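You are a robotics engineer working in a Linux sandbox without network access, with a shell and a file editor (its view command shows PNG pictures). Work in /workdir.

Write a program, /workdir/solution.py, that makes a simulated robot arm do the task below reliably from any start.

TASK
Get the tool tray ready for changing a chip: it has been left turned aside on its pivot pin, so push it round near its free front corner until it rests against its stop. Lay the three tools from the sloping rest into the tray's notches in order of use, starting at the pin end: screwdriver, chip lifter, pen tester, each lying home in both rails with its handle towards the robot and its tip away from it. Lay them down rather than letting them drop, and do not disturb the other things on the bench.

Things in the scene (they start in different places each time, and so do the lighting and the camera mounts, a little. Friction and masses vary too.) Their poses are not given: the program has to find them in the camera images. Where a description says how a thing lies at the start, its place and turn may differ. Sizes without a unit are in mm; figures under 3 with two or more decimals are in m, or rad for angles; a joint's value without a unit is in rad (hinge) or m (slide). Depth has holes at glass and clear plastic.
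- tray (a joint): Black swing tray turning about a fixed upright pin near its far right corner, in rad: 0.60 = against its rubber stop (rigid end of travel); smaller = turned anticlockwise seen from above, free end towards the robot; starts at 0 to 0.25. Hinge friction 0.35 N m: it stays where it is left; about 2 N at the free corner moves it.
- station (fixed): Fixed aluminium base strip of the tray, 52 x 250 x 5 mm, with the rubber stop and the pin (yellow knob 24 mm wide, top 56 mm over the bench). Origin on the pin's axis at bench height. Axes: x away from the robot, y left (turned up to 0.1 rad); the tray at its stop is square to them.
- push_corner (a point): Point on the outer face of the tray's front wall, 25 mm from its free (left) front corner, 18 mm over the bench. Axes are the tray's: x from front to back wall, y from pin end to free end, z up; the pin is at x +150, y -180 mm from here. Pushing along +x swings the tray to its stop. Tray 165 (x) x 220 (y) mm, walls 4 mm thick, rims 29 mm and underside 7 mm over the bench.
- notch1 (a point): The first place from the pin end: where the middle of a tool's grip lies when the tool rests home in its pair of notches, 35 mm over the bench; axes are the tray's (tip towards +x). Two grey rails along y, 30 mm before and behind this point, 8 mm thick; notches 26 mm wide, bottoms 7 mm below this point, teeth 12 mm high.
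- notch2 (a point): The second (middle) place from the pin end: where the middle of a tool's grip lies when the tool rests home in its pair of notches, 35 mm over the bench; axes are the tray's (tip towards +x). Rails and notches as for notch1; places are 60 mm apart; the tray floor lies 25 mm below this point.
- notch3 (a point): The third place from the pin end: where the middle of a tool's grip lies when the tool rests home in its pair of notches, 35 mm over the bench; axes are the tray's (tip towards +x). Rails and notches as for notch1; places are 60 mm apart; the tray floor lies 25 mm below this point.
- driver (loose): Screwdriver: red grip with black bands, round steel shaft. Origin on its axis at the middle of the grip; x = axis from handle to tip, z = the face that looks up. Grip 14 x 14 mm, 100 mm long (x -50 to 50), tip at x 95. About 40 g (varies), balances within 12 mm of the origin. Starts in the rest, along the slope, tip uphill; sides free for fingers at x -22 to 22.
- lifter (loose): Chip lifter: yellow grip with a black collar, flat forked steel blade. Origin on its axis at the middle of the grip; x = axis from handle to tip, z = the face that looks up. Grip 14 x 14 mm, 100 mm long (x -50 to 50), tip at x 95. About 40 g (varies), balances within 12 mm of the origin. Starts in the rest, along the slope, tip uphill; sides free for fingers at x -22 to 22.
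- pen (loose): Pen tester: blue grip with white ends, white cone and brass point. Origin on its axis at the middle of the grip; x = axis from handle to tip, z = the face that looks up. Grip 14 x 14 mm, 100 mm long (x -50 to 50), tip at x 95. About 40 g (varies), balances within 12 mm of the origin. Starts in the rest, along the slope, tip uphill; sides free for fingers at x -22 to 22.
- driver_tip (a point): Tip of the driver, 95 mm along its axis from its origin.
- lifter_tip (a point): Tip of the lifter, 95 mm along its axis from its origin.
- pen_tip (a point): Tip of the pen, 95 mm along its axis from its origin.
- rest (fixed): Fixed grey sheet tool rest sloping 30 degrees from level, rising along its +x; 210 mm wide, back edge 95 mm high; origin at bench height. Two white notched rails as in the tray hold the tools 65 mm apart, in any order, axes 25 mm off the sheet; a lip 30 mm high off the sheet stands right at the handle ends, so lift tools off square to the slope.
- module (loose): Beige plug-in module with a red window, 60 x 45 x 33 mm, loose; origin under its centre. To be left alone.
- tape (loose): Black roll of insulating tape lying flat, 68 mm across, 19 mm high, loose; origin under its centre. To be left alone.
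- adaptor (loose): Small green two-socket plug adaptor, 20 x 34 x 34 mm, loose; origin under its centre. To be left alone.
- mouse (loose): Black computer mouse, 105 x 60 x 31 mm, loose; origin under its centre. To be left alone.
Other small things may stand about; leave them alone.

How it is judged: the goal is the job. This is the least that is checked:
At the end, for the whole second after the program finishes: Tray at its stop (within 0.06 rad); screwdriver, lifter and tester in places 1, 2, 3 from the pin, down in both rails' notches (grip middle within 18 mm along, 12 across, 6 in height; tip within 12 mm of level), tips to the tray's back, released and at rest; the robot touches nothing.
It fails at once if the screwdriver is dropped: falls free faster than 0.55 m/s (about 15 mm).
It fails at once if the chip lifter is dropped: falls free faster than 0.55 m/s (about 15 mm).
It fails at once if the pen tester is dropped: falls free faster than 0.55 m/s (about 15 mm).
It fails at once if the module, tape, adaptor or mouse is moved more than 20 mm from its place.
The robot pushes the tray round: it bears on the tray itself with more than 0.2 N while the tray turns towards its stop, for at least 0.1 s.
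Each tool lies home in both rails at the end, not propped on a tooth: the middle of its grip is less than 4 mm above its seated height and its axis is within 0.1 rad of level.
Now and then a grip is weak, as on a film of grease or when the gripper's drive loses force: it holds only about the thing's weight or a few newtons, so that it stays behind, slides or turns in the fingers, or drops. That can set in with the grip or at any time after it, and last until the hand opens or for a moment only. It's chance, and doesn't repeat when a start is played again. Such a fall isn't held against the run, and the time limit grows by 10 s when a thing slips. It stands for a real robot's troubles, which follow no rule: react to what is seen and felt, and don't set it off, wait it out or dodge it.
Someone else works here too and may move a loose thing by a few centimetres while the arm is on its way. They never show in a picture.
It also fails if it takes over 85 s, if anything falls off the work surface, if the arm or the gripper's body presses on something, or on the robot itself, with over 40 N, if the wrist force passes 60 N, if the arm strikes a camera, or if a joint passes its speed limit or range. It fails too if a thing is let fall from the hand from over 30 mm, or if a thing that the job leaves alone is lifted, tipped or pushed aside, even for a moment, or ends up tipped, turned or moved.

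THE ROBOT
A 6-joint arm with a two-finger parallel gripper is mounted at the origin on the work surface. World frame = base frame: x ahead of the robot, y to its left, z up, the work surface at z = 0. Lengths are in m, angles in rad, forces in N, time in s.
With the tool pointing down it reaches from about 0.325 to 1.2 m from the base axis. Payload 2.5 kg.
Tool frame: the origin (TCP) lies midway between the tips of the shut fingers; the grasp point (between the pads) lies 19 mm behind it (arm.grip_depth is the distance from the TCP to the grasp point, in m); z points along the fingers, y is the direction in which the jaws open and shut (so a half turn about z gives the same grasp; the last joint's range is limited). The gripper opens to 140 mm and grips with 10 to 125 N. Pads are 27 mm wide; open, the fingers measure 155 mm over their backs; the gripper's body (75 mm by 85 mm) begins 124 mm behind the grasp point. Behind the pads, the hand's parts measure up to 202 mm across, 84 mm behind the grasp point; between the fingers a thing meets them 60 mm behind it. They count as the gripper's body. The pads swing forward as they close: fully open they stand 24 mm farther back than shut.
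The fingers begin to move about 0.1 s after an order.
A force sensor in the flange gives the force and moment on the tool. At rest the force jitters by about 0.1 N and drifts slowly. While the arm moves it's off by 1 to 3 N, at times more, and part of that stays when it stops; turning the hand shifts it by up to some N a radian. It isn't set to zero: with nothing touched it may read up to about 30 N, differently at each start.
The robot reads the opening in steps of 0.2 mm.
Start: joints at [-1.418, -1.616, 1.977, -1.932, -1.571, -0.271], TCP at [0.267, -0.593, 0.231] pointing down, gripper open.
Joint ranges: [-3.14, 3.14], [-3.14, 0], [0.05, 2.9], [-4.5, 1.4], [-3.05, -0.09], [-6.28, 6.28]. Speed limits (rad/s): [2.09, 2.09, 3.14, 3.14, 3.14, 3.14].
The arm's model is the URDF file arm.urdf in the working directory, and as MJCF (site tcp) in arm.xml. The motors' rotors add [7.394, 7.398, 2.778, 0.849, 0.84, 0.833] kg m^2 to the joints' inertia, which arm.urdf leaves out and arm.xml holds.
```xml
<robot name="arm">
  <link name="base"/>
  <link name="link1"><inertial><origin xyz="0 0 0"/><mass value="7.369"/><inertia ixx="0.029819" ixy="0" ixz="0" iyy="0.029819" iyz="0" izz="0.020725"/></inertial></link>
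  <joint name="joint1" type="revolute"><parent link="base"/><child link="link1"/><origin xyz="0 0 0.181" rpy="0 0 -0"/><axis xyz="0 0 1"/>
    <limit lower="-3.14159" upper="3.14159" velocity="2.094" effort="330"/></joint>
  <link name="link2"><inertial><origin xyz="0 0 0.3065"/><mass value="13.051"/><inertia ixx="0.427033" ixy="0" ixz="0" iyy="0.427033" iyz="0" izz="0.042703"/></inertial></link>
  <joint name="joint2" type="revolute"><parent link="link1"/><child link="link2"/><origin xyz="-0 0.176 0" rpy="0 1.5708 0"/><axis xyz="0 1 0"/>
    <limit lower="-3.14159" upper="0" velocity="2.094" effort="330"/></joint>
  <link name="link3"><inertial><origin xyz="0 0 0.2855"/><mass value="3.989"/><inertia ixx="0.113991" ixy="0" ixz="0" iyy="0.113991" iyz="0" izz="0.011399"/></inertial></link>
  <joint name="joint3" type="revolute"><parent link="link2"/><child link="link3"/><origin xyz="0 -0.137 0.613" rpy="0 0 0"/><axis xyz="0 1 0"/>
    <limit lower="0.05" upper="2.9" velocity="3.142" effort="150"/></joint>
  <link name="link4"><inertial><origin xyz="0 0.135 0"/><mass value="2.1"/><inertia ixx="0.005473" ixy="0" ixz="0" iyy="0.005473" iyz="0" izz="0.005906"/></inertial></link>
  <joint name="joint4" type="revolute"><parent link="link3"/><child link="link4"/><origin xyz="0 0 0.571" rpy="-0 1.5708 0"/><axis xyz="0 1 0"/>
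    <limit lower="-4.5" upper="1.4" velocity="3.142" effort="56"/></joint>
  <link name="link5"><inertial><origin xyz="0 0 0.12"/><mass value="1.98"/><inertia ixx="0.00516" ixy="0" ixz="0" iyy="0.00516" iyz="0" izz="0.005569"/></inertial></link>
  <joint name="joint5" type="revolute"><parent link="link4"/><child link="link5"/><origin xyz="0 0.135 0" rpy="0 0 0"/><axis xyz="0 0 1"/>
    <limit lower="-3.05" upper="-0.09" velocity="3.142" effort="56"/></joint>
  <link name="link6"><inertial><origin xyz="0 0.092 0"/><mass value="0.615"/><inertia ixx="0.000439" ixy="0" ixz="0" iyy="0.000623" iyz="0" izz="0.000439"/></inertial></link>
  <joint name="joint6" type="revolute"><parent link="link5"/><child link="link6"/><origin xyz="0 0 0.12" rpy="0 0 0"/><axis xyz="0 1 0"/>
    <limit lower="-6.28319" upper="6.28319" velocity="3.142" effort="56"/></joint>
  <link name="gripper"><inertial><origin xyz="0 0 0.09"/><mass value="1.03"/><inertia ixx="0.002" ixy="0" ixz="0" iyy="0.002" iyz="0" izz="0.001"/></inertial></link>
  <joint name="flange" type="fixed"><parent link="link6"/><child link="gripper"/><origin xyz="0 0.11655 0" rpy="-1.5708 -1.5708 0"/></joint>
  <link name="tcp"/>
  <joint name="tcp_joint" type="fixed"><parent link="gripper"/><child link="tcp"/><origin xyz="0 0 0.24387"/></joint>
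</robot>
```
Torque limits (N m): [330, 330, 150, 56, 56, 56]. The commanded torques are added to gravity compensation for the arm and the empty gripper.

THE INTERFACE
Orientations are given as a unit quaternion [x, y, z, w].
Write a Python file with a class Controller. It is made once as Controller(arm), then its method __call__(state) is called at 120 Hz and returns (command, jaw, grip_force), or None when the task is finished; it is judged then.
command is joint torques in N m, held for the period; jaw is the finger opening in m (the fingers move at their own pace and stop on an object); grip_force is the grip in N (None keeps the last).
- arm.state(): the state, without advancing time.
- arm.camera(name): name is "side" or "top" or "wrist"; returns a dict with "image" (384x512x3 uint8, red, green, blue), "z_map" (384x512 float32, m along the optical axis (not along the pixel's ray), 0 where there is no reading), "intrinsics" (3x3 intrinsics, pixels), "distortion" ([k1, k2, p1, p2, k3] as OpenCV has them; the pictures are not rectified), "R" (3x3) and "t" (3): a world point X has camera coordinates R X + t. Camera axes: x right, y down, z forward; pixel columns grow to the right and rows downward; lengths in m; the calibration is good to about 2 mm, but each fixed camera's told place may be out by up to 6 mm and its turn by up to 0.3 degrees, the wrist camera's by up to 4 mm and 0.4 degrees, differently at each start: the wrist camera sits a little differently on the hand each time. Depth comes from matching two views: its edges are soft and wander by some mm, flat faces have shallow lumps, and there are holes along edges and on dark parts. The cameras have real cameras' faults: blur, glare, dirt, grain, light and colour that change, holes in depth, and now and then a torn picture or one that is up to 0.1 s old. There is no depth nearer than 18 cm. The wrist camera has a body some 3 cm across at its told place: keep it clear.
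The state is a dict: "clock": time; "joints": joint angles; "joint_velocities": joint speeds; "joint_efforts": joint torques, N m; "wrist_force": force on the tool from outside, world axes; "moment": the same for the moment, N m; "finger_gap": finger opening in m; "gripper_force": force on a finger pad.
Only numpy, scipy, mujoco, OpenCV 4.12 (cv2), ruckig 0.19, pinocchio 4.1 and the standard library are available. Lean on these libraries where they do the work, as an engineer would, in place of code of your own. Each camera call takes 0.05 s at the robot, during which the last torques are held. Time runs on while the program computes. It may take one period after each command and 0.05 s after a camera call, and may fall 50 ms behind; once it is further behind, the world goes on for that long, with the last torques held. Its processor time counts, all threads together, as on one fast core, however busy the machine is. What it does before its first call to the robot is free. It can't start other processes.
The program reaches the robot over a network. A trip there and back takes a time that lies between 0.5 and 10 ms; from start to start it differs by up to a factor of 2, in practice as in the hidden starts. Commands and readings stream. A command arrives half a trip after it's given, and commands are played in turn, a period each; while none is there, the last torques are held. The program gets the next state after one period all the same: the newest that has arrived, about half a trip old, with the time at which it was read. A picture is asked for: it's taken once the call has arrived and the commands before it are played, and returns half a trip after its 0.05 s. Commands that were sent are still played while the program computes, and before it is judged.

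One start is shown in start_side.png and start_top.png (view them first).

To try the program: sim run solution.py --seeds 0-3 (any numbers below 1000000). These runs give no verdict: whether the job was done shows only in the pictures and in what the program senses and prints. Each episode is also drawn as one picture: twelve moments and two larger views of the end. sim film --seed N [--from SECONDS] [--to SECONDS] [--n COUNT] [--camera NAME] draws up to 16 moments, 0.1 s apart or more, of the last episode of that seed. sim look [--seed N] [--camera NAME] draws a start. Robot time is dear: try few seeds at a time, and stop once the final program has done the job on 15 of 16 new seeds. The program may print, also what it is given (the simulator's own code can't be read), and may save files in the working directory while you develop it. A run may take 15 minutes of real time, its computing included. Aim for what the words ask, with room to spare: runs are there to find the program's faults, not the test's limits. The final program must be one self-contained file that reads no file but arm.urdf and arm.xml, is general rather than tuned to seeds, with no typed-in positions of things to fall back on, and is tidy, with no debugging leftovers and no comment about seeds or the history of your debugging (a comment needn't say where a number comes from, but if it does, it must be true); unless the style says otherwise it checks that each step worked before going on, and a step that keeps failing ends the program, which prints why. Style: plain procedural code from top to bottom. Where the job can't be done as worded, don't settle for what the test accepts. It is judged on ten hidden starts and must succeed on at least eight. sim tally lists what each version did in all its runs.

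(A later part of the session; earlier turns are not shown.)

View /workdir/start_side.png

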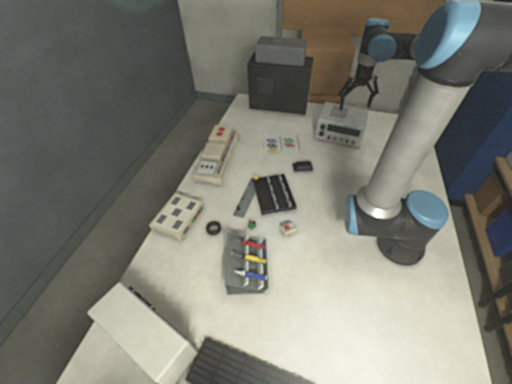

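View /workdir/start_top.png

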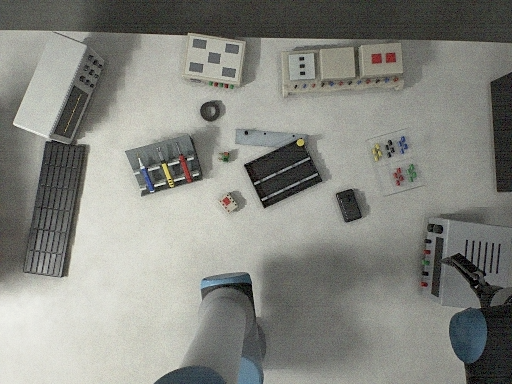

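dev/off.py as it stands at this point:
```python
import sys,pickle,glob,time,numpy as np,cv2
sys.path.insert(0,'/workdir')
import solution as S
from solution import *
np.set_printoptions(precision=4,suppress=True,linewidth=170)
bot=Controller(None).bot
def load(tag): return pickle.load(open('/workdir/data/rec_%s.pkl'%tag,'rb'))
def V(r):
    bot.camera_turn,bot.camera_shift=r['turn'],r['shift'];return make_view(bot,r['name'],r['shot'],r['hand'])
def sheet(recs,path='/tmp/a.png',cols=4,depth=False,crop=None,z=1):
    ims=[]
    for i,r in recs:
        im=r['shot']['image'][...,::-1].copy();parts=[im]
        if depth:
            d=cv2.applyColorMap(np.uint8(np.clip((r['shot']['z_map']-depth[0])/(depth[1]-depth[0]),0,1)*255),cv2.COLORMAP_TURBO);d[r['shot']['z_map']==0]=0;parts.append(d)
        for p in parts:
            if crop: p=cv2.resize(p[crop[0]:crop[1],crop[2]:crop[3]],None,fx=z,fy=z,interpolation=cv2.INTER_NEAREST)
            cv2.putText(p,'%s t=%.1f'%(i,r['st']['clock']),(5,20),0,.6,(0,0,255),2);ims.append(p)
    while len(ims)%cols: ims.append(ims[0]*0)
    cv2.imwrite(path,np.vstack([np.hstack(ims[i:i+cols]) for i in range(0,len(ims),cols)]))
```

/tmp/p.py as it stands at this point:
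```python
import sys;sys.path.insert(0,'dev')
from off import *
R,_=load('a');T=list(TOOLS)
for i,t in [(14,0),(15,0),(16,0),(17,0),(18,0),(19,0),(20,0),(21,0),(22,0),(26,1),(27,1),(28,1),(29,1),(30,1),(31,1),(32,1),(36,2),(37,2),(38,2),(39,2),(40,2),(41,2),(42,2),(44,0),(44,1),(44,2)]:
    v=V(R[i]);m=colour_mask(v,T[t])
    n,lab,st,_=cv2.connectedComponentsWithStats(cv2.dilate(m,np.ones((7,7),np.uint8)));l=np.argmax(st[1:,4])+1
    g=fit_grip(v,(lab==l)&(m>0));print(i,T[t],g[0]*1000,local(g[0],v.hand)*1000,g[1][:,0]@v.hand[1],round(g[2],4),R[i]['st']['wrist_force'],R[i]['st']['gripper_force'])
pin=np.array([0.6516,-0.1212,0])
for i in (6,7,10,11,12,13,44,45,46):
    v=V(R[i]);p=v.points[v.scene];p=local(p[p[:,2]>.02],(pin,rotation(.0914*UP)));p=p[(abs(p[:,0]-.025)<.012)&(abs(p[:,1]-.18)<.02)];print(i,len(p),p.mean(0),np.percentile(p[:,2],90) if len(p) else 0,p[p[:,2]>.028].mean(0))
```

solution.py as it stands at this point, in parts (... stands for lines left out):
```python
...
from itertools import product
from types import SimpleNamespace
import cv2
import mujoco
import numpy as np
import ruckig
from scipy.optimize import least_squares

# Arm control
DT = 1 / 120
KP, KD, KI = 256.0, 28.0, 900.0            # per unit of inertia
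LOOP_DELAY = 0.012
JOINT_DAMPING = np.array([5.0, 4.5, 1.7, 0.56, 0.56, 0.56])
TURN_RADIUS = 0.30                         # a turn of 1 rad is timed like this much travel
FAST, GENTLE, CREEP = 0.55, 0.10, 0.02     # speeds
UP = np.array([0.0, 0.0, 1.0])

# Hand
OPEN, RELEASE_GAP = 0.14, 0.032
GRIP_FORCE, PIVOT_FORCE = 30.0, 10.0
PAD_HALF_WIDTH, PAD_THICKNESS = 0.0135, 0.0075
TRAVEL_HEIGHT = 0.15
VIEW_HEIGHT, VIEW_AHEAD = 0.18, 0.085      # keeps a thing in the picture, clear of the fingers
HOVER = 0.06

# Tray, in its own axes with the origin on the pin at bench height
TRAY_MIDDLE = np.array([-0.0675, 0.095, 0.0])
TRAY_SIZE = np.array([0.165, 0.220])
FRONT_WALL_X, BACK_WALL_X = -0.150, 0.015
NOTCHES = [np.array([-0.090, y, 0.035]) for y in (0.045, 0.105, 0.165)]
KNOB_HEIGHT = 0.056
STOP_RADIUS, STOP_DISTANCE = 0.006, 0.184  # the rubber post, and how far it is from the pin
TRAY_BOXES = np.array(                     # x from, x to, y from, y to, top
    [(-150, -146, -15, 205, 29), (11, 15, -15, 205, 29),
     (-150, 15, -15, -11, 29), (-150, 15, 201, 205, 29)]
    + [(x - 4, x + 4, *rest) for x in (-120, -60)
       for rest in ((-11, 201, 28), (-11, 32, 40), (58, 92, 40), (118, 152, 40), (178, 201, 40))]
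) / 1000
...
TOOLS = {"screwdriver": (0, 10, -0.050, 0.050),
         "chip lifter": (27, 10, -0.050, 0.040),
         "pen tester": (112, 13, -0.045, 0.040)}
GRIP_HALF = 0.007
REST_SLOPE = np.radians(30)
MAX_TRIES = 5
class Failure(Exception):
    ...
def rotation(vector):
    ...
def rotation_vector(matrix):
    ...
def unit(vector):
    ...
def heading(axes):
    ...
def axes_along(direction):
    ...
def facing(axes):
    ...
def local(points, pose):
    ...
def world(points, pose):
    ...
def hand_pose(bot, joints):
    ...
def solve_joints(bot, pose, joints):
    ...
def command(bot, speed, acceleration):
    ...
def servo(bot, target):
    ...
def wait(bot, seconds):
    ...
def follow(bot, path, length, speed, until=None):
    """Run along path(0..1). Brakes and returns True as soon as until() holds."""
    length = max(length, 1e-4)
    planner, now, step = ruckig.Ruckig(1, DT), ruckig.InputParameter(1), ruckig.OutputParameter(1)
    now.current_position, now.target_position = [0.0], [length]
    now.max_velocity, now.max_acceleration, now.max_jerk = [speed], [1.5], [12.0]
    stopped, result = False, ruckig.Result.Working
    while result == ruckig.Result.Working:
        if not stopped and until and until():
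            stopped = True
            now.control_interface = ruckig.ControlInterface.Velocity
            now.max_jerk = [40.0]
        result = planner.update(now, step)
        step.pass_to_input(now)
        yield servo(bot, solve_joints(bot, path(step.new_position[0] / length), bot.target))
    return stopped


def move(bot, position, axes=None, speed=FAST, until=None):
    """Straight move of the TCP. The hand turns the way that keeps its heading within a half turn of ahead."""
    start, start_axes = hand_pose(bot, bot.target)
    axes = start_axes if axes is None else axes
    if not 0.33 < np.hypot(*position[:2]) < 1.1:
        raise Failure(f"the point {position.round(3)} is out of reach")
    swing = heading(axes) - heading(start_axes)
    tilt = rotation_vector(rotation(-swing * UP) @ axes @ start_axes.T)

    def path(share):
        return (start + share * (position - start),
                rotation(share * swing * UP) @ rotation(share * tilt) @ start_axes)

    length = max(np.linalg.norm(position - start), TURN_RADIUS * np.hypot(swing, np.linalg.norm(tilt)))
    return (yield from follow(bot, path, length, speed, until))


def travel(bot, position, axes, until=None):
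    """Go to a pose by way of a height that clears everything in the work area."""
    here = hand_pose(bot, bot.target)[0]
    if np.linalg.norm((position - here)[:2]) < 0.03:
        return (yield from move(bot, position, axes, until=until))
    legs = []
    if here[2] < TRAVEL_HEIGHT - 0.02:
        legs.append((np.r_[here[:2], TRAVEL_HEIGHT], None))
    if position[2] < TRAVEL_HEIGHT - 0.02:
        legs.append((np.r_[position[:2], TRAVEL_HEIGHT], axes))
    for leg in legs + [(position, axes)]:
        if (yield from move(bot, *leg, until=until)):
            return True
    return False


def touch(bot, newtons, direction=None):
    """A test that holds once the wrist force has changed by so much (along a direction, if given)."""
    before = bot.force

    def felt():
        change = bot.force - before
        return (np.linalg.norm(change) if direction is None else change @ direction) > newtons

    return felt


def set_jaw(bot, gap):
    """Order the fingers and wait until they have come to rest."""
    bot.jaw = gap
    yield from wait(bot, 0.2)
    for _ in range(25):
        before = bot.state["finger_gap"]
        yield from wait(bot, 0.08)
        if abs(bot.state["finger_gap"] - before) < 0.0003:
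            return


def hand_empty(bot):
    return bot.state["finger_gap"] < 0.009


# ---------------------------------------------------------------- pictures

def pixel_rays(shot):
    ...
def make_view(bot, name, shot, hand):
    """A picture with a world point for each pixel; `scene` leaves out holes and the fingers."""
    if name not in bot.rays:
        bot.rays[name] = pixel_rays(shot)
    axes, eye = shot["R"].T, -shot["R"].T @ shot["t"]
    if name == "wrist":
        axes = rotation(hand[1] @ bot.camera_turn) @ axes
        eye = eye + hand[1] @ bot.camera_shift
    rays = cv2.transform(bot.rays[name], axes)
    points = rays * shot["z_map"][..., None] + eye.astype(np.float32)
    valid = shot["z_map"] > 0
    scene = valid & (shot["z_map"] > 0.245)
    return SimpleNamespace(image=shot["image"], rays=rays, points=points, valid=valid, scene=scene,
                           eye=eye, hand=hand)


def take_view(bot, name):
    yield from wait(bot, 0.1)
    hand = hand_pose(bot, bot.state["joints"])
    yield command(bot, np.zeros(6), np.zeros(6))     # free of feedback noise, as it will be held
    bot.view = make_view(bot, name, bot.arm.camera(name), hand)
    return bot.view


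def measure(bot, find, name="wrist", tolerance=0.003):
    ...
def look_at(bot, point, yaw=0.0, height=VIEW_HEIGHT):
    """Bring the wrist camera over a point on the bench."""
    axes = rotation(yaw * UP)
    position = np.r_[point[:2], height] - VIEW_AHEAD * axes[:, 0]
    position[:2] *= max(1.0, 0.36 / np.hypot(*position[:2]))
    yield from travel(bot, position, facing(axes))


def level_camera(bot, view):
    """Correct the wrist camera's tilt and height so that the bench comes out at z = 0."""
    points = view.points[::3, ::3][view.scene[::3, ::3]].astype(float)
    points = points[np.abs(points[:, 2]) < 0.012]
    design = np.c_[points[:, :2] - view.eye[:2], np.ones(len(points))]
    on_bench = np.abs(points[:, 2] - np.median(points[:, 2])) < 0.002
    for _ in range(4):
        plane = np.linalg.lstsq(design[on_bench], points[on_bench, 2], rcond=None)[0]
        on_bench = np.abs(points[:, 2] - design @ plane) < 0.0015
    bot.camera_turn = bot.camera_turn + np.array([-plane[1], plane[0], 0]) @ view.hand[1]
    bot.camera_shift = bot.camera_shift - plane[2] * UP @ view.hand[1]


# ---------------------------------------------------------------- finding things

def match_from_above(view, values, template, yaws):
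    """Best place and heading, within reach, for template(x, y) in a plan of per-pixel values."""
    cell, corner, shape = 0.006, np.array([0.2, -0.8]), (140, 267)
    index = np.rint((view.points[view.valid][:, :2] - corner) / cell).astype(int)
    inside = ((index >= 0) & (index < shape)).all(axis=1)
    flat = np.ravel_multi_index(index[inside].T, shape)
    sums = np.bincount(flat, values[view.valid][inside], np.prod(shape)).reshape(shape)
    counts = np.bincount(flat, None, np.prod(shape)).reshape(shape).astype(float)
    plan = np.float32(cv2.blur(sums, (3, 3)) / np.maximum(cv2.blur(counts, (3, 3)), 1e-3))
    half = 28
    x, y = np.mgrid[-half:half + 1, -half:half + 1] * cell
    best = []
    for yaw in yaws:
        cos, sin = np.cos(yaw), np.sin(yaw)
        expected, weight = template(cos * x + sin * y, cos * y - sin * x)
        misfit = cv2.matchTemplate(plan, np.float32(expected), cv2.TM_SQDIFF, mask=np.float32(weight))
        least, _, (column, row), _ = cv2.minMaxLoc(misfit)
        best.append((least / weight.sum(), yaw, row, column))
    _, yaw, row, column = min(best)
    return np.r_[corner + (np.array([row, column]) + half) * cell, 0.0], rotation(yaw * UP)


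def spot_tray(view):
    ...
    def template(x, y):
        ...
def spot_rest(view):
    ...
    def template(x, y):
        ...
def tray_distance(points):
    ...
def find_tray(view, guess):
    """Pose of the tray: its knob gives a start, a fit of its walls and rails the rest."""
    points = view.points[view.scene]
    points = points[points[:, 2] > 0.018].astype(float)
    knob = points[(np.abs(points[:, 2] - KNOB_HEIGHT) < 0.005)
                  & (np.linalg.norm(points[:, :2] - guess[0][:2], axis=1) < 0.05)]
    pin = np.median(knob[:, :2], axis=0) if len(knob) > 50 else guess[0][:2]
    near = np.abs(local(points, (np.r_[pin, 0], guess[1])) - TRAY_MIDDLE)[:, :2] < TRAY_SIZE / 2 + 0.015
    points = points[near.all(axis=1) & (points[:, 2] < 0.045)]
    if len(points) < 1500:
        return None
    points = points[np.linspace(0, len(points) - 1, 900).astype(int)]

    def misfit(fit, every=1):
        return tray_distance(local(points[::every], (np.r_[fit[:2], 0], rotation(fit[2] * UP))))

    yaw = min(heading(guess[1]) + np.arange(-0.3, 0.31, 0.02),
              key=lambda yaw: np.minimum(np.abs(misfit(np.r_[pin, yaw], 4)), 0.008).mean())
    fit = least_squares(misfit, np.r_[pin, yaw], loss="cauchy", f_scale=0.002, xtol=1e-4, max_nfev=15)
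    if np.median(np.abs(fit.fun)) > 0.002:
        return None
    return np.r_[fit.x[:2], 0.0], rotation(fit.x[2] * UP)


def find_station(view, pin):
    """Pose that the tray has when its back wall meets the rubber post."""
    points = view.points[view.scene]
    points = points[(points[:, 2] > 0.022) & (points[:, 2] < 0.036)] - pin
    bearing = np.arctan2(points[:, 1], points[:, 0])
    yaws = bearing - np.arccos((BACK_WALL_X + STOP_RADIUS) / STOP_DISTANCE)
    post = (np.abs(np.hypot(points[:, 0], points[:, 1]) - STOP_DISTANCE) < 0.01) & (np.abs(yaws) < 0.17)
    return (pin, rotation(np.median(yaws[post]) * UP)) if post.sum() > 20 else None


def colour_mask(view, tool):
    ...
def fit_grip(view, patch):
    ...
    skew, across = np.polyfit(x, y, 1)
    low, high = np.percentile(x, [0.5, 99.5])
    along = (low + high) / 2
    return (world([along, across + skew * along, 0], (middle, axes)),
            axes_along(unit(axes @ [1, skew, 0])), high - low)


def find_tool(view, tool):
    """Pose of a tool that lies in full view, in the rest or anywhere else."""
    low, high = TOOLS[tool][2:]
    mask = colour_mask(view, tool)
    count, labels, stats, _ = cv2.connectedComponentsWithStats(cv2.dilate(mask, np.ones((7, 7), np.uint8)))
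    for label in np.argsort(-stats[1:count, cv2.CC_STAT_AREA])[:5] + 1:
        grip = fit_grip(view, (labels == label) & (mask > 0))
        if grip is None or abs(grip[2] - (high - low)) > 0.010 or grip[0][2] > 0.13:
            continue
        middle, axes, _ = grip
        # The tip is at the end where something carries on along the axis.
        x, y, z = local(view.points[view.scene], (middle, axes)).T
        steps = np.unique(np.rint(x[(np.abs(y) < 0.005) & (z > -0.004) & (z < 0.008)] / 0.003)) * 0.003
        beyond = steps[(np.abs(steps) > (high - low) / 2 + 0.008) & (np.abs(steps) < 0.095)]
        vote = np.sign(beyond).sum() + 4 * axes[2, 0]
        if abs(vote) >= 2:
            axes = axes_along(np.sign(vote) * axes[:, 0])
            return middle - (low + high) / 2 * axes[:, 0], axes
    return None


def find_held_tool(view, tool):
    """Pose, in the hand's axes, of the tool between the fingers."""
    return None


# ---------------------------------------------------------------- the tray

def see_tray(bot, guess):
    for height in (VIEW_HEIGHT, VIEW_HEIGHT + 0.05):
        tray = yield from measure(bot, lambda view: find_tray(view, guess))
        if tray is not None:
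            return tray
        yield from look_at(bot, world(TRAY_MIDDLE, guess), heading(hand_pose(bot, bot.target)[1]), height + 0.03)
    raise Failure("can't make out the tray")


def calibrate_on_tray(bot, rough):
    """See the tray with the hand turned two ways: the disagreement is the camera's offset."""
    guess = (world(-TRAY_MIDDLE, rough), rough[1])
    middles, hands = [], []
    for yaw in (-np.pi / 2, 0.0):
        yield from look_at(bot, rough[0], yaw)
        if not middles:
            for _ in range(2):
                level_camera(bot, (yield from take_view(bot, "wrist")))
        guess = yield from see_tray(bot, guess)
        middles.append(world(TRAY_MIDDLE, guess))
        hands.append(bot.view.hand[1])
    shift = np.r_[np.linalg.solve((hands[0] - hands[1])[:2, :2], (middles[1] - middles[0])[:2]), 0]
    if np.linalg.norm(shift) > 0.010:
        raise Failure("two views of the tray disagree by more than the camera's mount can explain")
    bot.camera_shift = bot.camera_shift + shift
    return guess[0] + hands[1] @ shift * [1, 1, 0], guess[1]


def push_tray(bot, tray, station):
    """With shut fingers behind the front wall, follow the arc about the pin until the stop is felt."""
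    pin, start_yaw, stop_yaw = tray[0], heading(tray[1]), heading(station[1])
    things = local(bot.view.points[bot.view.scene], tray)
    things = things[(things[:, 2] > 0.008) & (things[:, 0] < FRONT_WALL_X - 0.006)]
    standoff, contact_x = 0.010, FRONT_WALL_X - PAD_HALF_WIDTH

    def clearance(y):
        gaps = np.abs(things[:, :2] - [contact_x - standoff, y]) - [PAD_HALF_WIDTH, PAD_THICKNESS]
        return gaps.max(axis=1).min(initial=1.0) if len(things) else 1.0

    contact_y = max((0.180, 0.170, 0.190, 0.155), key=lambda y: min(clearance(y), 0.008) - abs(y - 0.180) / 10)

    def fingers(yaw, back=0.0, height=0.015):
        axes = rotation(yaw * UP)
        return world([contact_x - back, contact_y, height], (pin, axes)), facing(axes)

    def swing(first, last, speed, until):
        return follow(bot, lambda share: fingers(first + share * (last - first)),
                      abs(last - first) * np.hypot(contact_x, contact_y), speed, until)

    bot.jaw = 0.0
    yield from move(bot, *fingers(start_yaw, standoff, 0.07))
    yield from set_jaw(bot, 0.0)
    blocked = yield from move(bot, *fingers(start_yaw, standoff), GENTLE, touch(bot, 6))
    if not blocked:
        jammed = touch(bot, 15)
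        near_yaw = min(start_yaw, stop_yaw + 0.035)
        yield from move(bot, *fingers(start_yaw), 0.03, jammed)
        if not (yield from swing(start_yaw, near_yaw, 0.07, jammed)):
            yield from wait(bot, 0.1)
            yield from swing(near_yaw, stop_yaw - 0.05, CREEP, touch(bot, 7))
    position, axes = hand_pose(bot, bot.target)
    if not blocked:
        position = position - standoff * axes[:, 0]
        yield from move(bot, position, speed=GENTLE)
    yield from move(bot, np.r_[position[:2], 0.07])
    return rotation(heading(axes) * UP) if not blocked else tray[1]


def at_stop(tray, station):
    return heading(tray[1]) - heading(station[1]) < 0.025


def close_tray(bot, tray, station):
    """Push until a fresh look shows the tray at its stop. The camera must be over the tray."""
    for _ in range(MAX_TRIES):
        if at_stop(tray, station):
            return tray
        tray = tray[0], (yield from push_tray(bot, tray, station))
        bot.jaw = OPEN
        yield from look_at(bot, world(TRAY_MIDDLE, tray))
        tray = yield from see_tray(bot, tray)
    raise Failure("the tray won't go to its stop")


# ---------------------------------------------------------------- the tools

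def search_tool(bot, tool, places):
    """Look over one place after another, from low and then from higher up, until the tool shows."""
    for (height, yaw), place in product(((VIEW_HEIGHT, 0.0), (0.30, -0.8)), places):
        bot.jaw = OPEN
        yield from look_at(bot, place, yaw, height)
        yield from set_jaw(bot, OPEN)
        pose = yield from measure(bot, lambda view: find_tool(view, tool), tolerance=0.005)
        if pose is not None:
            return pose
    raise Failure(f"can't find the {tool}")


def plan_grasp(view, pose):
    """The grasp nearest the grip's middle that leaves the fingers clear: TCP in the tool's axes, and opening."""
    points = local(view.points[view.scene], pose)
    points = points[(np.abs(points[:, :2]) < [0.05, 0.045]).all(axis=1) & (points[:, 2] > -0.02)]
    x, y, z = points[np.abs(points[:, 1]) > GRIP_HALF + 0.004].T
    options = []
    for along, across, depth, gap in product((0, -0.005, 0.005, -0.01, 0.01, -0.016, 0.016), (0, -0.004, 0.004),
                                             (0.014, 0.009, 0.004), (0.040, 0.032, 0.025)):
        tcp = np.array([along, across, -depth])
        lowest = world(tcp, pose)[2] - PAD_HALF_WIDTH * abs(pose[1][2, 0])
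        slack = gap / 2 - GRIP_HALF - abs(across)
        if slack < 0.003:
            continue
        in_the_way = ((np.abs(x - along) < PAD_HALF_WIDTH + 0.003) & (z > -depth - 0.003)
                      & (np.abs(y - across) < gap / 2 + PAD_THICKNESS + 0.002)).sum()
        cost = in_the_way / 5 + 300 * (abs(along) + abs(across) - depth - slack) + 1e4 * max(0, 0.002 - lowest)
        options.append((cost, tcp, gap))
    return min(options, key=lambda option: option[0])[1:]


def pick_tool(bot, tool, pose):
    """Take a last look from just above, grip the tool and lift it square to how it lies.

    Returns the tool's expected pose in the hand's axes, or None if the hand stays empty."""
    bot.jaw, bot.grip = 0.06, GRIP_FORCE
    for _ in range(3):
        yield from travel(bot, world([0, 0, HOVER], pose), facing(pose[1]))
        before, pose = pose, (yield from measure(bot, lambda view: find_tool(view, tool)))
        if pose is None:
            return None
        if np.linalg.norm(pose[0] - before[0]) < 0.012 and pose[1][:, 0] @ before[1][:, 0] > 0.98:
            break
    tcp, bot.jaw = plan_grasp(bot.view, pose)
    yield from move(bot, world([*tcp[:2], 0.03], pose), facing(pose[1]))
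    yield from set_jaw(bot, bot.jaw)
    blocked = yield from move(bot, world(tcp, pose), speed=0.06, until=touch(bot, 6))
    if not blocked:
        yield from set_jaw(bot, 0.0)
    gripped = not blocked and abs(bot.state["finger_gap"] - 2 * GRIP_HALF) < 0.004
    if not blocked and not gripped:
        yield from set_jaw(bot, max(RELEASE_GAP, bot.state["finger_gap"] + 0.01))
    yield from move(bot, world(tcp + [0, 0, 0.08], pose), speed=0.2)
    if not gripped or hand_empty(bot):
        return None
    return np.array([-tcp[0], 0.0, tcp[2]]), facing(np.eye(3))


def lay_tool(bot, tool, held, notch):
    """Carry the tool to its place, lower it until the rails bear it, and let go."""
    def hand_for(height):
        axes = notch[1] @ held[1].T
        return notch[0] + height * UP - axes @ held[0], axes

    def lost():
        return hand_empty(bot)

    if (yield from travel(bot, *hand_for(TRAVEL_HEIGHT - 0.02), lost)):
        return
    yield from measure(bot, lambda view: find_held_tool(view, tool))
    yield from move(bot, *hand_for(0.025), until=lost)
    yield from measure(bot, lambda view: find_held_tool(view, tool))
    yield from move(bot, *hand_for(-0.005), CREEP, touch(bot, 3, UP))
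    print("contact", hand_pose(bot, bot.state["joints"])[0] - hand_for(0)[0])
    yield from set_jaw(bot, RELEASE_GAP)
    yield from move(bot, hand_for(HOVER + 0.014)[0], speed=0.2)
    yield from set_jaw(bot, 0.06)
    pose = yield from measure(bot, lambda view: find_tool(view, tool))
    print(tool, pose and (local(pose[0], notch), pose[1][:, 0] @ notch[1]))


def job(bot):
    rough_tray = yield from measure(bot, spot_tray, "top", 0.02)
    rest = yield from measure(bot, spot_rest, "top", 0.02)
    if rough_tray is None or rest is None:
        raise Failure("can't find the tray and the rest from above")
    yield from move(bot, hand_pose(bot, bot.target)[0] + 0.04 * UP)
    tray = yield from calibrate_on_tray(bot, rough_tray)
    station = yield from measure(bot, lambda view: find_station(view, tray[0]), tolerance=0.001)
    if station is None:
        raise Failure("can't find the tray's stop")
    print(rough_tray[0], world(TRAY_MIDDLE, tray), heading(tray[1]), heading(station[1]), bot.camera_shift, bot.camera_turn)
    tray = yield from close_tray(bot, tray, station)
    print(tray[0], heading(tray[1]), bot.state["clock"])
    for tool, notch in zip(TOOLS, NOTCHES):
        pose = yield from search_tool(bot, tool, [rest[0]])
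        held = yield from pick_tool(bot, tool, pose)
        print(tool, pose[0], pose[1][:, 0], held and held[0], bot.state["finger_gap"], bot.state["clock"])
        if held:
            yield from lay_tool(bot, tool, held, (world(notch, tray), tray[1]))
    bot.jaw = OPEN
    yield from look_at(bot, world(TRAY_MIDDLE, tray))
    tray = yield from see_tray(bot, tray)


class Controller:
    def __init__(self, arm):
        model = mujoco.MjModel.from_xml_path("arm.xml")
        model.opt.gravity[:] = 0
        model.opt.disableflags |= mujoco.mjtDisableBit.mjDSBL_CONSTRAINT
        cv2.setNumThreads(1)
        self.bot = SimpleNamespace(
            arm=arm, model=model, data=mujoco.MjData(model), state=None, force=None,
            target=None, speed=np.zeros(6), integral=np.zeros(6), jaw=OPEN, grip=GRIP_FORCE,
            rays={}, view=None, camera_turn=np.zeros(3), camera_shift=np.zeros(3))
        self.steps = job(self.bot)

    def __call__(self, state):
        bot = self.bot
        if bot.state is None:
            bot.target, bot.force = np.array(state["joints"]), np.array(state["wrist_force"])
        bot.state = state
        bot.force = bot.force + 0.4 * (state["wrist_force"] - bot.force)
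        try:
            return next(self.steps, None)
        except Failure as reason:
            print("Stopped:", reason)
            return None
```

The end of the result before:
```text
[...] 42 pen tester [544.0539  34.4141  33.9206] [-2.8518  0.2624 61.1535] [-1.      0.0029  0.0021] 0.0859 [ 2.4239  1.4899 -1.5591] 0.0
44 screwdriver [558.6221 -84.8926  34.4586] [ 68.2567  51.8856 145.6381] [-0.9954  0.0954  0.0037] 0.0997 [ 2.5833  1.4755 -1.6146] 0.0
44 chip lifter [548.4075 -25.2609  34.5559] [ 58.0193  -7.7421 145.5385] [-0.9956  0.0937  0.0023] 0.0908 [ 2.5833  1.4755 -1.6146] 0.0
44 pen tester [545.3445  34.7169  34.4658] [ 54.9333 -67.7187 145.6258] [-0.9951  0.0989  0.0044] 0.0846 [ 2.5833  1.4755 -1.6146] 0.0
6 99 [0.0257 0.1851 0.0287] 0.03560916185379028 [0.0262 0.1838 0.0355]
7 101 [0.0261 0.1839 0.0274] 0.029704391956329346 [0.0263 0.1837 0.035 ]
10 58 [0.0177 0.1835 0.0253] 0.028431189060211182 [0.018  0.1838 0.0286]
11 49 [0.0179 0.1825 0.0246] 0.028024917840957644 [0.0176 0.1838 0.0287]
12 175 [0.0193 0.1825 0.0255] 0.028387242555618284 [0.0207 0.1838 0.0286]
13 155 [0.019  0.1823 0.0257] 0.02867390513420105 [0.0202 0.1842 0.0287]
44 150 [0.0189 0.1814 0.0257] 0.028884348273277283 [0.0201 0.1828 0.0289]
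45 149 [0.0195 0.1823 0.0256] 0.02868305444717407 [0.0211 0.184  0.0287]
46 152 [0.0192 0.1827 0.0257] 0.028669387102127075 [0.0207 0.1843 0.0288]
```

```bash
cd /workdir; cat > /tmp/e.py <<'E'
s=open('solution.py').read()
def rep(a,b):
    global s
    assert s.count(a)==1,(s.count(a),a); s=s.replace(a,b)
def between(a,b,new):
    global s
    i=s.index(a);j=s.index(b,i);s=s[:i]+new+s[j:]
rep("TURN_RADIUS = 0.30 ","SPEED_LIMITS = np.array([2.09, 2.09, 3.14, 3.14, 3.14, 3.14])\nTURN_RADIUS = 0.28 ")
rep("FAST, GENTLE, CREEP = 0.55, 0.10, 0.02 ","FAST, GENTLE, CREEP = 0.60, 0.08, 0.02 ")
rep("HOVER = 0.06\n","HOVER = 0.06\nMAX_TILT = 0.55                            # of the hand while it lays a tool down\n")
rep("0.006, 0.184 ","0.006, 0.185 ")
rep("[speed], [1.5], [12.0]","[speed], [2.0], [18.0]")
between("def move(","def touch(",'''def move(bot, position, axes=None, speed=FAST, until=None):
    """Straight move of the TCP, slowed where the joints' speed limits ask for it."""
    start, start_axes = hand_pose(bot, bot.target)
    axes = start_axes if axes is None else axes
    swing = (heading(axes) - heading(start_axes) + np.pi) % (2 * np.pi) - np.pi
    if abs(swing) > 1 and abs(bot.target[5] - swing) > 4.5:     # keep the last joint unwound
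        swing -= 2 * np.pi * np.sign(swing)
    tilt = rotation_vector(rotation(-swing * UP) @ axes @ start_axes.T)
    length = max(np.linalg.norm(position - start), TURN_RADIUS * np.hypot(swing, np.linalg.norm(tilt)), 1e-4)

    def path(share):
        return (start + share * (position - start),
                rotation(share * swing * UP) @ rotation(share * tilt) @ start_axes)

    joints, samples = bot.target, 2 + int(length / 0.06)
    for index in range(samples):
        before, joints = joints, solve_joints(bot, path((index + 1) / samples), joints)
        if not (np.abs(joints - bot.model.jnt_range.mean(axis=1)) < np.ptp(bot.model.jnt_range, axis=1) / 2 - 0.03).all():
            raise Failure(f"the point {position.round(3)} is out of reach")
        speed = min(speed, 0.7 * length / samples / max((np.abs(joints - before) / SPEED_LIMITS).max(), 1e-9))
    return (yield from follow(bot, path, length, speed, until))


def travel(bot, position, axes, until=None):
    """Go to a pose by way of a height that clears the work area. Returns True if cut short."""
    here, here_axes = hand_pose(bot, bot.target)
    low = TRAVEL_HEIGHT - 0.02
    if np.linalg.norm((position - here)[:2]) > 0.03 or axes[:, 0] @ here_axes[:, 0] < 0.9:
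        if here[2] < low and (yield from move(bot, np.r_[here[:2], TRAVEL_HEIGHT], until=until)):
            return True
        if position[2] < low and (yield from move(bot, np.r_[position[:2], TRAVEL_HEIGHT], axes, until=until)):
            return True
    if position[2] < low:
        return (yield from move(bot, position, axes, 0.15, touch(bot, 10)))
    return (yield from move(bot, position, axes, until=until))


''')
between("def set_jaw(","def hand_empty",'''def set_jaw(bot, gap):
    """Order the fingers and wait until they are there or have come to rest on something."""
    bot.jaw, gaps = gap, []
    while abs(bot.state["finger_gap"] - gap) > 0.001 and len(gaps) < 3 / DT:
        gaps.append(bot.state["finger_gap"])
        if len(gaps) > 0.3 / DT and np.ptp(gaps[-15:]) < 0.0003:
            return
        yield servo(bot, bot.target)


''')
rep('''    scene = valid & (shot["z_map"] > 0.245)
''','''    fingers = cv2.dilate(np.uint8(valid & (shot["z_map"] < FINGER_DEPTH)), np.ones((7, 7), np.uint8))
    scene = valid & (fingers == 0)
''')
rep("HOVER = 0.06\n","HOVER = 0.06\nFINGER_DEPTH = 0.242                       # the fingers are nearer the wrist camera than this\n")
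rep('''    yield from wait(bot, 0.1)
    hand =''','''    yield from wait(bot, 0.06)
    hand =''')
rep("if np.median(np.abs(fit.fun)) > 0.002:","if np.percentile(np.abs(fit.fun), 35) > 0.0015:")
rep("points[(points[:, 2] > 0.022) & (points[:, 2] < 0.036)] - pin","points[(points[:, 2] > 0.025) & (points[:, 2] < 0.033)] - pin")
rep("cell, corner, shape = 0.006, np.array([0.2, -0.8]), (140, 267)","cell, corner, shape = 0.008, np.array([0.15, -0.8]), (115, 200)")
rep("half = 28","half = 21")
between("def find_tool(","# ---------------------------------------------------------------- the tray",'''def find_grips(view, tool):
    """The bars of the tool's colour in a view, largest first."""
    mask = colour_mask(view, tool)
    count, labels, stats, _ = cv2.connectedComponentsWithStats(cv2.dilate(mask, np.ones((7, 7), np.uint8)))
    for label in np.argsort(-stats[1:count, cv2.CC_STAT_AREA])[:5] + 1:
        grip = fit_grip(view, (labels == label) & (mask > 0))
        if grip is not None:
            yield grip


def find_tool(view, tool, slack=0.010):
    """Pose of a tool lying in the rest or anywhere else; `slack` is how much of its grip may be hidden."""
    low, high = TOOLS[tool][2:]
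    for middle, axes, length in find_grips(view, tool):
        if not -slack < length - (high - low) < 0.012 or middle[2] > 0.13:
            continue
        # The tip is at the end where something carries on along the axis; in doubt, uphill.
        x, y, z = local(view.points[view.scene], (middle, axes)).T
        steps = np.unique(np.rint(x[(np.abs(y) < 0.005) & (z > -0.004) & (z < 0.008)] / 0.003)) * 0.003
        beyond = steps[(np.abs(steps) > (high - low) / 2 + 0.008) & (np.abs(steps) < 0.095)]
        vote = np.sign(beyond).sum() + 4 * axes[2, 0]
        if abs(vote) >= 2:
            axes = axes_along(np.sign(vote) * axes[:, 0])
            return middle - (low + high) / 2 * axes[:, 0], axes
    return None


def find_held_tool(view, tool):
    """Pose of the tool between the fingers, which leave the tip end of its grip in view."""
    for middle, axes, length in find_grips(view, tool):
        direction = axes[:, 0] * np.sign(axes[:, 0] @ view.hand[1][:, 0])
        origin = middle + (length / 2 - TOOLS[tool][3]) * direction
        if length > 0.04 and (np.abs(local(origin, view.hand)) < [0.06, 0.008, 0.06]).all():
            return origin, axes_along(direction)
    return None


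''')
between("def see_tray(","def calibrate_on_tray",'''def see_tray(bot, guess, yaw=0.0):
    """Open the hand, bring the camera over the tray and its station, and measure the tray."""
    bot.jaw = OPEN
    for height in (VIEW_HEIGHT, VIEW_HEIGHT + 0.04, VIEW_HEIGHT - 0.03):
        yield from look_at(bot, guess[0] + [-0.06, 0.085, 0], yaw, height)
        if not bot.levelled:
            yield from level_camera(bot)
        tray = yield from measure(bot, lambda view: find_tray(view, guess))
        if tray is not None:
            return tray
    raise Failure("can't make out the tray")


''')
between("def level_camera(","# ---------------------------------------------------------------- finding",'''def find_bench(view):
    """Pose of the bench under the camera, as the view has it."""
    points = view.points[::3, ::3][view.scene[::3, ::3]].astype(float)
    points = points[np.abs(points[:, 2]) < 0.012]
    if len(points) < 2000:
        return None
    design = np.c_[points[:, :2] - view.eye[:2], np.ones(len(points))]
    on_bench = np.abs(points[:, 2] - np.median(points[:, 2])) < 0.002
    for _ in range(4):
        plane = np.linalg.lstsq(design[on_bench], points[on_bench, 2], rcond=None)[0]
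        on_bench = np.abs(points[:, 2] - design @ plane) < 0.0015
    return np.r_[view.eye[:2], plane[2]], rotation([plane[1], -plane[0], 0])


def level_camera(bot):
    """Correct the wrist camera's tilt and height so that the bench comes out level at z = 0."""
    bench = yield from measure(bot, find_bench, tolerance=0.001)
    if bench is None:
        raise Failure("can't make out the bench")
    bot.camera_turn = -rotation_vector(bench[1]) @ bot.view.hand[1]
    bot.camera_shift = -bench[0][2] * UP @ bot.view.hand[1]
    bot.levelled = True


''')
rep('''        yield from look_at(bot, rough[0], yaw)
        if not middles:
            for _ in range(2):
                level_camera(bot, (yield from take_view(bot, "wrist")))
        guess = yield from see_tray(bot, guess)
''','''        guess = yield from see_tray(bot, guess, yaw)
''')
rep("gaps.max(axis=1).min(initial=1.0) if len(things) else 1.0","gaps.max(axis=1).min(initial=1.0)")
rep('''    yield from move(bot, np.r_[position[:2], 0.07])
    return rotation(heading(axes) * UP) if not blocked else tray[1]
''','''    yield from move(bot, np.r_[position[:2], TRAVEL_HEIGHT])
    return pin, rotation(heading(axes) * UP)
''')
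rep('''the stop is felt."""
''','''the stop is felt.

    Returns the pose that the tray should now have."""
''')
between("def at_stop(","# ---------------------------------------------------------------- the tools",'''def at_stop(tray, station):
    return heading(tray[1]) - heading(station[1]) < 0.02


def close_tray(bot, tray, station):
    """Push until a fresh look shows the tray at its stop. The camera must be over the tray."""
    for _ in range(MAX_TRIES):
        tray = yield from push_tray(bot, tray, station)
        tray = yield from see_tray(bot, tray)
        if at_stop(tray, station):
            return tray
    raise Failure("the tray won't go to its stop")


''')
between("def search_tool(","def plan_grasp",'''def seated(pose, notch, along=0.008):
    """Whether a tool lies level in both of its notches, at most so far along from their middle."""
    offset, direction = local(pose[0], notch), pose[1][:, 0] @ notch[1]
    return (np.abs(offset) < [along, 0.008, 0.003]).all() and direction[0] > 0.97 and abs(direction[2]) < 0.05


def search_tool(bot, tool, places):
    """Look over each place, then round about them and from another side, until the tool shows."""
    middle = np.mean(places, axis=0)
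    wider = [middle + [x, y, 0] for x, y in ((-0.18, 0), (0.2, 0), (0, -0.35))]
    bot.jaw = OPEN
    for yaw, place in product((0.0, -1.2), places + wider):
        yield from look_at(bot, place, yaw, VIEW_HEIGHT + 0.04)
        yield from set_jaw(bot, OPEN)
        pose = yield from measure(bot, lambda view: find_tool(view, tool, 0.025), tolerance=0.006)
        if pose is not None:
            return pose
    raise Failure(f"can't find the {tool}")


''')
between("def pick_tool(","class Controller",'''def pick_tool(bot, tool, pose):
    """Take a last look from just above, grip the tool and lift it square to how it lies. True if it came."""
    bot.jaw, bot.grip = 0.07, GRIP_FORCE
    for _ in range(3):
        yield from travel(bot, world([0, 0, HOVER], pose), facing(pose[1]))
        before, pose = pose, (yield from measure(bot, lambda view: find_tool(view, tool)))
        if pose is None:
            return False
        if np.linalg.norm(pose[0] - before[0]) < 0.012 and pose[1][:, 0] @ before[1][:, 0] > 0.98:
            break
    else:
        return False
    tcp, gap = plan_grasp(bot.view, pose)
    bot.jaw = gap
    yield from move(bot, world([*tcp[:2], 0.025], pose), facing(pose[1]))
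    yield from set_jaw(bot, gap)
    gripped = False
    if not (yield from move(bot, world(tcp, pose), speed=GENTLE, until=touch(bot, 8))):
        yield from set_jaw(bot, 0.0)
        gripped = abs(bot.state["finger_gap"] - 2 * GRIP_HALF) < 0.004
        if not gripped:
            yield from set_jaw(bot, gap)
    yield from move(bot, world(tcp + [0, 0, 0.085], pose), speed=0.25)
    return gripped and not hand_empty(bot)


def plan_laying(held, hand, notch):
    """Hand pose that seats a tool as it now sits in the fingers, and the pitch that is left over.

    The hand tilts to make up for a turn in the fingers, and keeps the pads between the rails."""
    direction = held[1][:, 0] @ hand[1]
    pitch = np.arctan2(direction[2], direction[0])              # positive: tip down
    tilt = np.clip(pitch, -MAX_TILT, MAX_TILT)
    origin = local(held[0], hand)
    slid = -origin[0] / direction[0]                            # where the pads are along the tool
    pinch = np.array([0, 0, origin[2] + slid * direction[2]])
    room = 0.009 * (1 - abs(tilt) / MAX_TILT)
    axes = facing(notch[1] @ rotation([0, -tilt, 0]))
    return world([np.clip(slid, -room, room), 0, 0], notch) - axes @ pinch, axes, pitch - tilt


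def lay_tool(bot, tool, tray, place):
    """Carry the tool over, lower it, and let go once it is seen to lie in the notches.

    Returns the pose it is left in, or None if it was lost on the way or can't be seen."""
    def lost():
        return hand_empty(bot)

    for _ in range(MAX_TRIES):
        yield from travel(bot, world(place + (TRAVEL_HEIGHT - place[2]) * UP, tray), facing(tray[1]), lost)
        held = None if lost() else (yield from measure(bot, lambda view: find_held_tool(view, tool)))
        if lost():
            return None
        if held is None:
            continue
        seen = find_tray(bot.view, tray)
        if seen is not None and abs(heading(seen[1]) - heading(tray[1])) > 0.02:
            tray = tray[0], seen[1]
        notch = world(place, tray), tray[1]
        position, axes, askew = plan_laying(held, bot.view.hand, notch)
        bot.grip = PIVOT_FORCE if askew else GRIP_FORCE         # the rails then turn it level
        above = position + (0.022 + 0.07 * abs(np.sin(askew))) * UP
        if not (yield from move(bot, above, axes, 0.3, lost)):
            yield from move(bot, position - 0.001 * UP, speed=0.04, until=touch(bot, 15 if askew else 7))
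        bot.grip = GRIP_FORCE
        held = None if lost() else (yield from measure(bot, lambda view: find_held_tool(view, tool)))
        if lost() or held is not None and seated(held, notch, along=0.025):
            break
    else:
        raise Failure(f"the {tool} won't go down into its notches")
    yield from set_jaw(bot, RELEASE_GAP)
    here, axes = hand_pose(bot, bot.target)
    yield from move(bot, here - (HOVER + 0.014) * axes[:, 2], speed=0.3)
    return (yield from measure(bot, lambda view: find_tool(view, tool)))


def bring_tool(bot, tool, pose, tray, place, rest):
    """Get a tool home from wherever it lies; `pose` is where it was last seen, if it was."""
    notch = world(place, tray), tray[1]
    for _ in range(MAX_TRIES):
        if pose is None:
            under_hand = hand_pose(bot, bot.target)[0]
            pose = yield from search_tool(bot, tool, [under_hand, rest[0], world(TRAY_MIDDLE, tray)])
        if not seated(pose, notch):
            picked = yield from pick_tool(bot, tool, pose)
            pose = (yield from lay_tool(bot, tool, tray, place)) if picked else None
        if pose is not None and seated(pose, notch):
            return
        print(f"The {tool} is not in its place yet; trying again.")
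    raise Failure(f"can't get the {tool} into its place")


# ---------------------------------------------------------------- the job

def job(bot):
    rough_tray = yield from measure(bot, spot_tray, "top", 0.02)
    rest = yield from measure(bot, spot_rest, "top", 0.02)
    if rough_tray is None or rest is None:
        raise Failure("can't find the tray and the rest from above")
    yield from move(bot, hand_pose(bot, bot.target)[0] + 0.04 * UP)
    tray = yield from calibrate_on_tray(bot, rough_tray)
    station = yield from find_stop(bot, tray)
    tray = yield from close_tray(bot, tray, station)

    yield from look_at(bot, rest[0])
    yield from wait(bot, 0.15)
    view = yield from take_view(bot, "wrist")
    astray = {tool: find_tool(view, tool, 0.025) for tool in TOOLS}

    for _ in range(3):
        for tool, pose in astray.items():
            yield from bring_tool(bot, tool, pose, tray, PLACES[tool], rest)
        tray = yield from see_tray(bot, tray)
        if not at_stop(tray, station):
            tray = yield from close_tray(bot, tray, station)
        astray = {}
        for tool, place in PLACES.items():
            pose = yield from measure(bot, lambda view: find_tool(view, tool))
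            if pose is None or not seated(pose, (world(place, tray), tray[1])):
                astray[tool] = pose
        if not astray:
            print("Done: the tray is at its stop and the three tools lie in their places.")
            return
    raise Failure("still not in place: " + ", ".join(astray))


''')
rep("def push_tray(",'''def find_stop(bot, tray):
    """The tray's pose at its stop. The camera must be over the tray."""
    for height in (VIEW_HEIGHT + 0.04, VIEW_HEIGHT, None):
        station = yield from measure(bot, lambda view: find_station(view, tray[0]), tolerance=0.001)
        if station is not None:
            return station
        if height:
            yield from look_at(bot, tray[0] + [-0.03, 0.15, 0], 0.0, height)
    raise Failure("can't find the tray's stop")


def push_tray(''')
rep("NOTCHES = [np.array([-0.090, y, 0.035]) for y in (0.045, 0.105, 0.165)]\n",'''PLACES = {"screwdriver": np.array([-0.090, 0.045, 0.035]),
          "chip lifter": np.array([-0.090, 0.105, 0.035]),
          "pen tester": np.array([-0.090, 0.165, 0.035])}
''')
rep("rays={}, view=None,","rays={}, view=None, levelled=False,")
rep("VIEW_HEIGHT, VIEW_AHEAD = 0.18, 0.085","VIEW_HEIGHT, VIEW_AHEAD = 0.18, 0.070")
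rep("    length = max(length, 1e-4)\n    planner","    length = max(length, 1e-4)\n    planner")
open('solution.py','w').write(s)
E
python3 /tmp/e.py
cat > dev/rec_tail.py <<'E'


# ---- recording (development only)
import pickle
_Base, _make_view, REC, LOG = Controller, make_view, [], []
np.set_printoptions(precision=4, suppress=True, linewidth=200)
def make_view(bot, name, shot, hand):
    REC.append(dict(name=name, shot=shot, hand=hand, st=bot.state, turn=bot.camera_turn, shift=bot.camera_shift))
    return _make_view(bot, name, shot, hand)
EV = []
def _trace(name, fmt):
    f = globals()[name]
    def g(bot, *a, **k):
        r = yield from f(bot, *a, **k)
        t = fmt(bot, a, r)
        if t is not None: EV.append('%.1f/%d %s %s' % (bot.state['clock'], len(REC), name, t))
        return r
    globals()[name] = g
_trace('calibrate_on_tray', lambda b, a, r: (r[0][:2], round(heading(r[1]), 3), b.camera_shift))
_trace('find_stop', lambda b, a, r: round(heading(r[1]), 3))
_trace('close_tray', lambda b, a, r: (r[0][:2], round(heading(r[1]), 3)))
_trace('search_tool', lambda b, a, r: (a[0], r[0], r[1][:, 0]))
_trace('pick_tool', lambda b, a, r: None if r and b.state['gripper_force'] > 28 else (a[0], r, b.state['finger_gap'], b.state['gripper_force']))
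_trace('lay_tool', lambda b, a, r: (a[0], r and ((local(r[0], a[1]) - a[2]) * 1000).round(1), r and (r[1][:, 0] @ a[1][1])[1:].round(3)))
_trace('follow', lambda b, a, r: ('cut', hand_pose(b, b.target)[0], b.state['finger_gap']) if r else None)
_trace('measure', lambda b, a, r: 'None' if r is None else None)
_pl, _pg = plan_laying, plan_grasp
def plan_laying(held, hand, notch):
    o, d = local(held[0], hand), held[1][:, 0] @ hand[1]
    if np.linalg.norm(o - [0, 0, -.014]) > .002 or abs(d[2]) > .03: EV.append('   held %s %s' % (o, d))
    return _pl(held, hand, notch)
def plan_grasp(view, pose):
    r = _pg(view, pose)
    if r[1] < .04 or np.abs(r[0] - [0, 0, -.014]).max() > 0: EV.append('   grasp %s %s' % r)
    return r
class Controller(_Base):
    def __call__(self, state):
        try:
            out = super().__call__(state)
        except Exception:
            import traceback; print(traceback.format_exc()); out = None
        LOG.append(np.r_[state['clock'], state['joints'], self.bot.target, state['wrist_force'], state['finger_gap'], state['gripper_force'], self.bot.jaw])
        if out is None:
            tag = '%06d' % int(abs(REC[0]['shot']['t'][0]) * 1e6)
            print('\n'.join(EV)); print('rec', tag, 'end', round(state['clock'], 1))
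            for k in range(0, len(REC), 40):
                pickle.dump((REC[k:k + 40], np.array(LOG)), open('/workdir/data/rec_%s_%d.pkl' % (tag, k // 40), 'wb'))
        return out
E
sed -i "s|^def load.*|def load(tag):\n    P=[pickle.load(open(f,'rb')) for f in sorted(glob.glob('/workdir/data/rec_%s_*.pkl'%tag))];return sum((p[0] for p in P),[]),P[0][1]|" dev/off.py
mv data/rec_a.pkl data/rec_a_0.pkl; rm data/rec_0*.pkl; df -h . | tail -1
cat > /tmp/p.py <<'E'
import sys;sys.path.insert(0,'dev')
from off import *
R,_=load('a');T=list(TOOLS);g=(np.array([0.6516,-0.1212,0]),rotation(.0914*UP))
for i in (12,13,18,19,28,29,38,39,44,45,46):
    t=find_tray(V(R[i]),g);s=find_station(V(R[i]),g[0]);print(i,t and (t[0],heading(t[1])),s and heading(s[1]))
for i,t in [(18,0),(20,0),(28,1),(30,1),(38,2),(40,2)]:
    v=V(R[i]);h=find_held_tool(v,T[t]);print(plan_laying(h,v.hand,(world(PLACES[T[t]],g),g[1]))[::2],world(PLACES[T[t]],g))
for f in sorted(glob.glob('data/col*')):
    pics,log=pickle.load(open(f,'rb'));v=make_view(bot,'top',pics[0],None);t=time.time();print([(a[0],heading(a[1])) for a in (spot_tray(v),spot_rest(v))],time.time()-t)
E
python3 /tmp/p.py
```

```text
/dev/vda        252G  1.9G   80G   3% /
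12 (array([ 0.6517, -0.121 ,  0.    ]), np.float64(0.09378511002700282)) 0.11312557657369192
13 (array([ 0.6514, -0.1213,  0.    ]), np.float64(0.08996913022631368)) 0.11253529402203977
18 (array([ 0.6513, -0.1221,  0.    ]), np.float64(0.08829051994348426)) 0.09760965765684436
19 (array([ 0.6516, -0.1219,  0.    ]), np.float64(0.09124937751996548)) 0.09776837382125825
28 (array([ 0.6517, -0.1212,  0.    ]), np.float64(0.09125279967419204)) 0.10924401071155954
29 (array([ 0.6515, -0.121 ,  0.    ]), np.float64(0.08869230816393987)) 0.10352792163417933
38 (array([ 0.6518, -0.1215,  0.    ]), np.float64(0.08961206609127825)) 0.09679527575263103
39 (array([ 0.6509, -0.1183,  0.    ]), np.float64(0.08467613614551762)) 0.09663746166684595
44 (array([ 0.6507, -0.118 ,  0.    ]), np.float64(0.08646018922048143)) 0.11902654111975197
45 (array([ 0.6507, -0.1185,  0.    ]), np.float64(0.084730245662862)) 0.11051625016476707
46 (array([ 0.6508, -0.1179,  0.    ]), np.float64(0.08614189912143135)) 0.10935346640257193
(array([ 0.5575, -0.0846,  0.0211]), np.float64(0.0)) [ 0.5579 -0.0846  0.035 ]
(array([ 0.5575, -0.0846,  0.0212]), np.float64(0.0)) [ 0.5579 -0.0846  0.035 ]
(array([ 0.5528, -0.0248,  0.0209]), np.float64(0.0)) [ 0.5524 -0.0249  0.035 ]
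(array([ 0.5527, -0.0248,  0.021 ]), np.float64(0.0)) [ 0.5524 -0.0249  0.035 ]
(array([0.5463, 0.0348, 0.0209]), np.float64(0.0)) [0.5469 0.0349 0.035 ]
(array([0.5469, 0.0349, 0.021 ]), np.float64(0.0)) [0.5469 0.0349 0.035 ]
[(array([ 0.534, -0.216,  0.   ]), np.float64(0.2999999999999999)), (array([0.542, 0.232, 0.   ]), np.float64(0.09999999999999985))] 0.3744785785675049
[(array([ 0.582, -0.184,  0.   ]), np.float64(0.375)), (array([0.598, 0.248, 0.   ]), np.float64(0.0))] 0.5235495567321777
[(array([ 0.534, -0.072,  0.   ]), np.float64(0.6)), (array([0.534, 0.368, 0.   ]), np.float64(0.09999999999999985))] 0.37558507919311523
```

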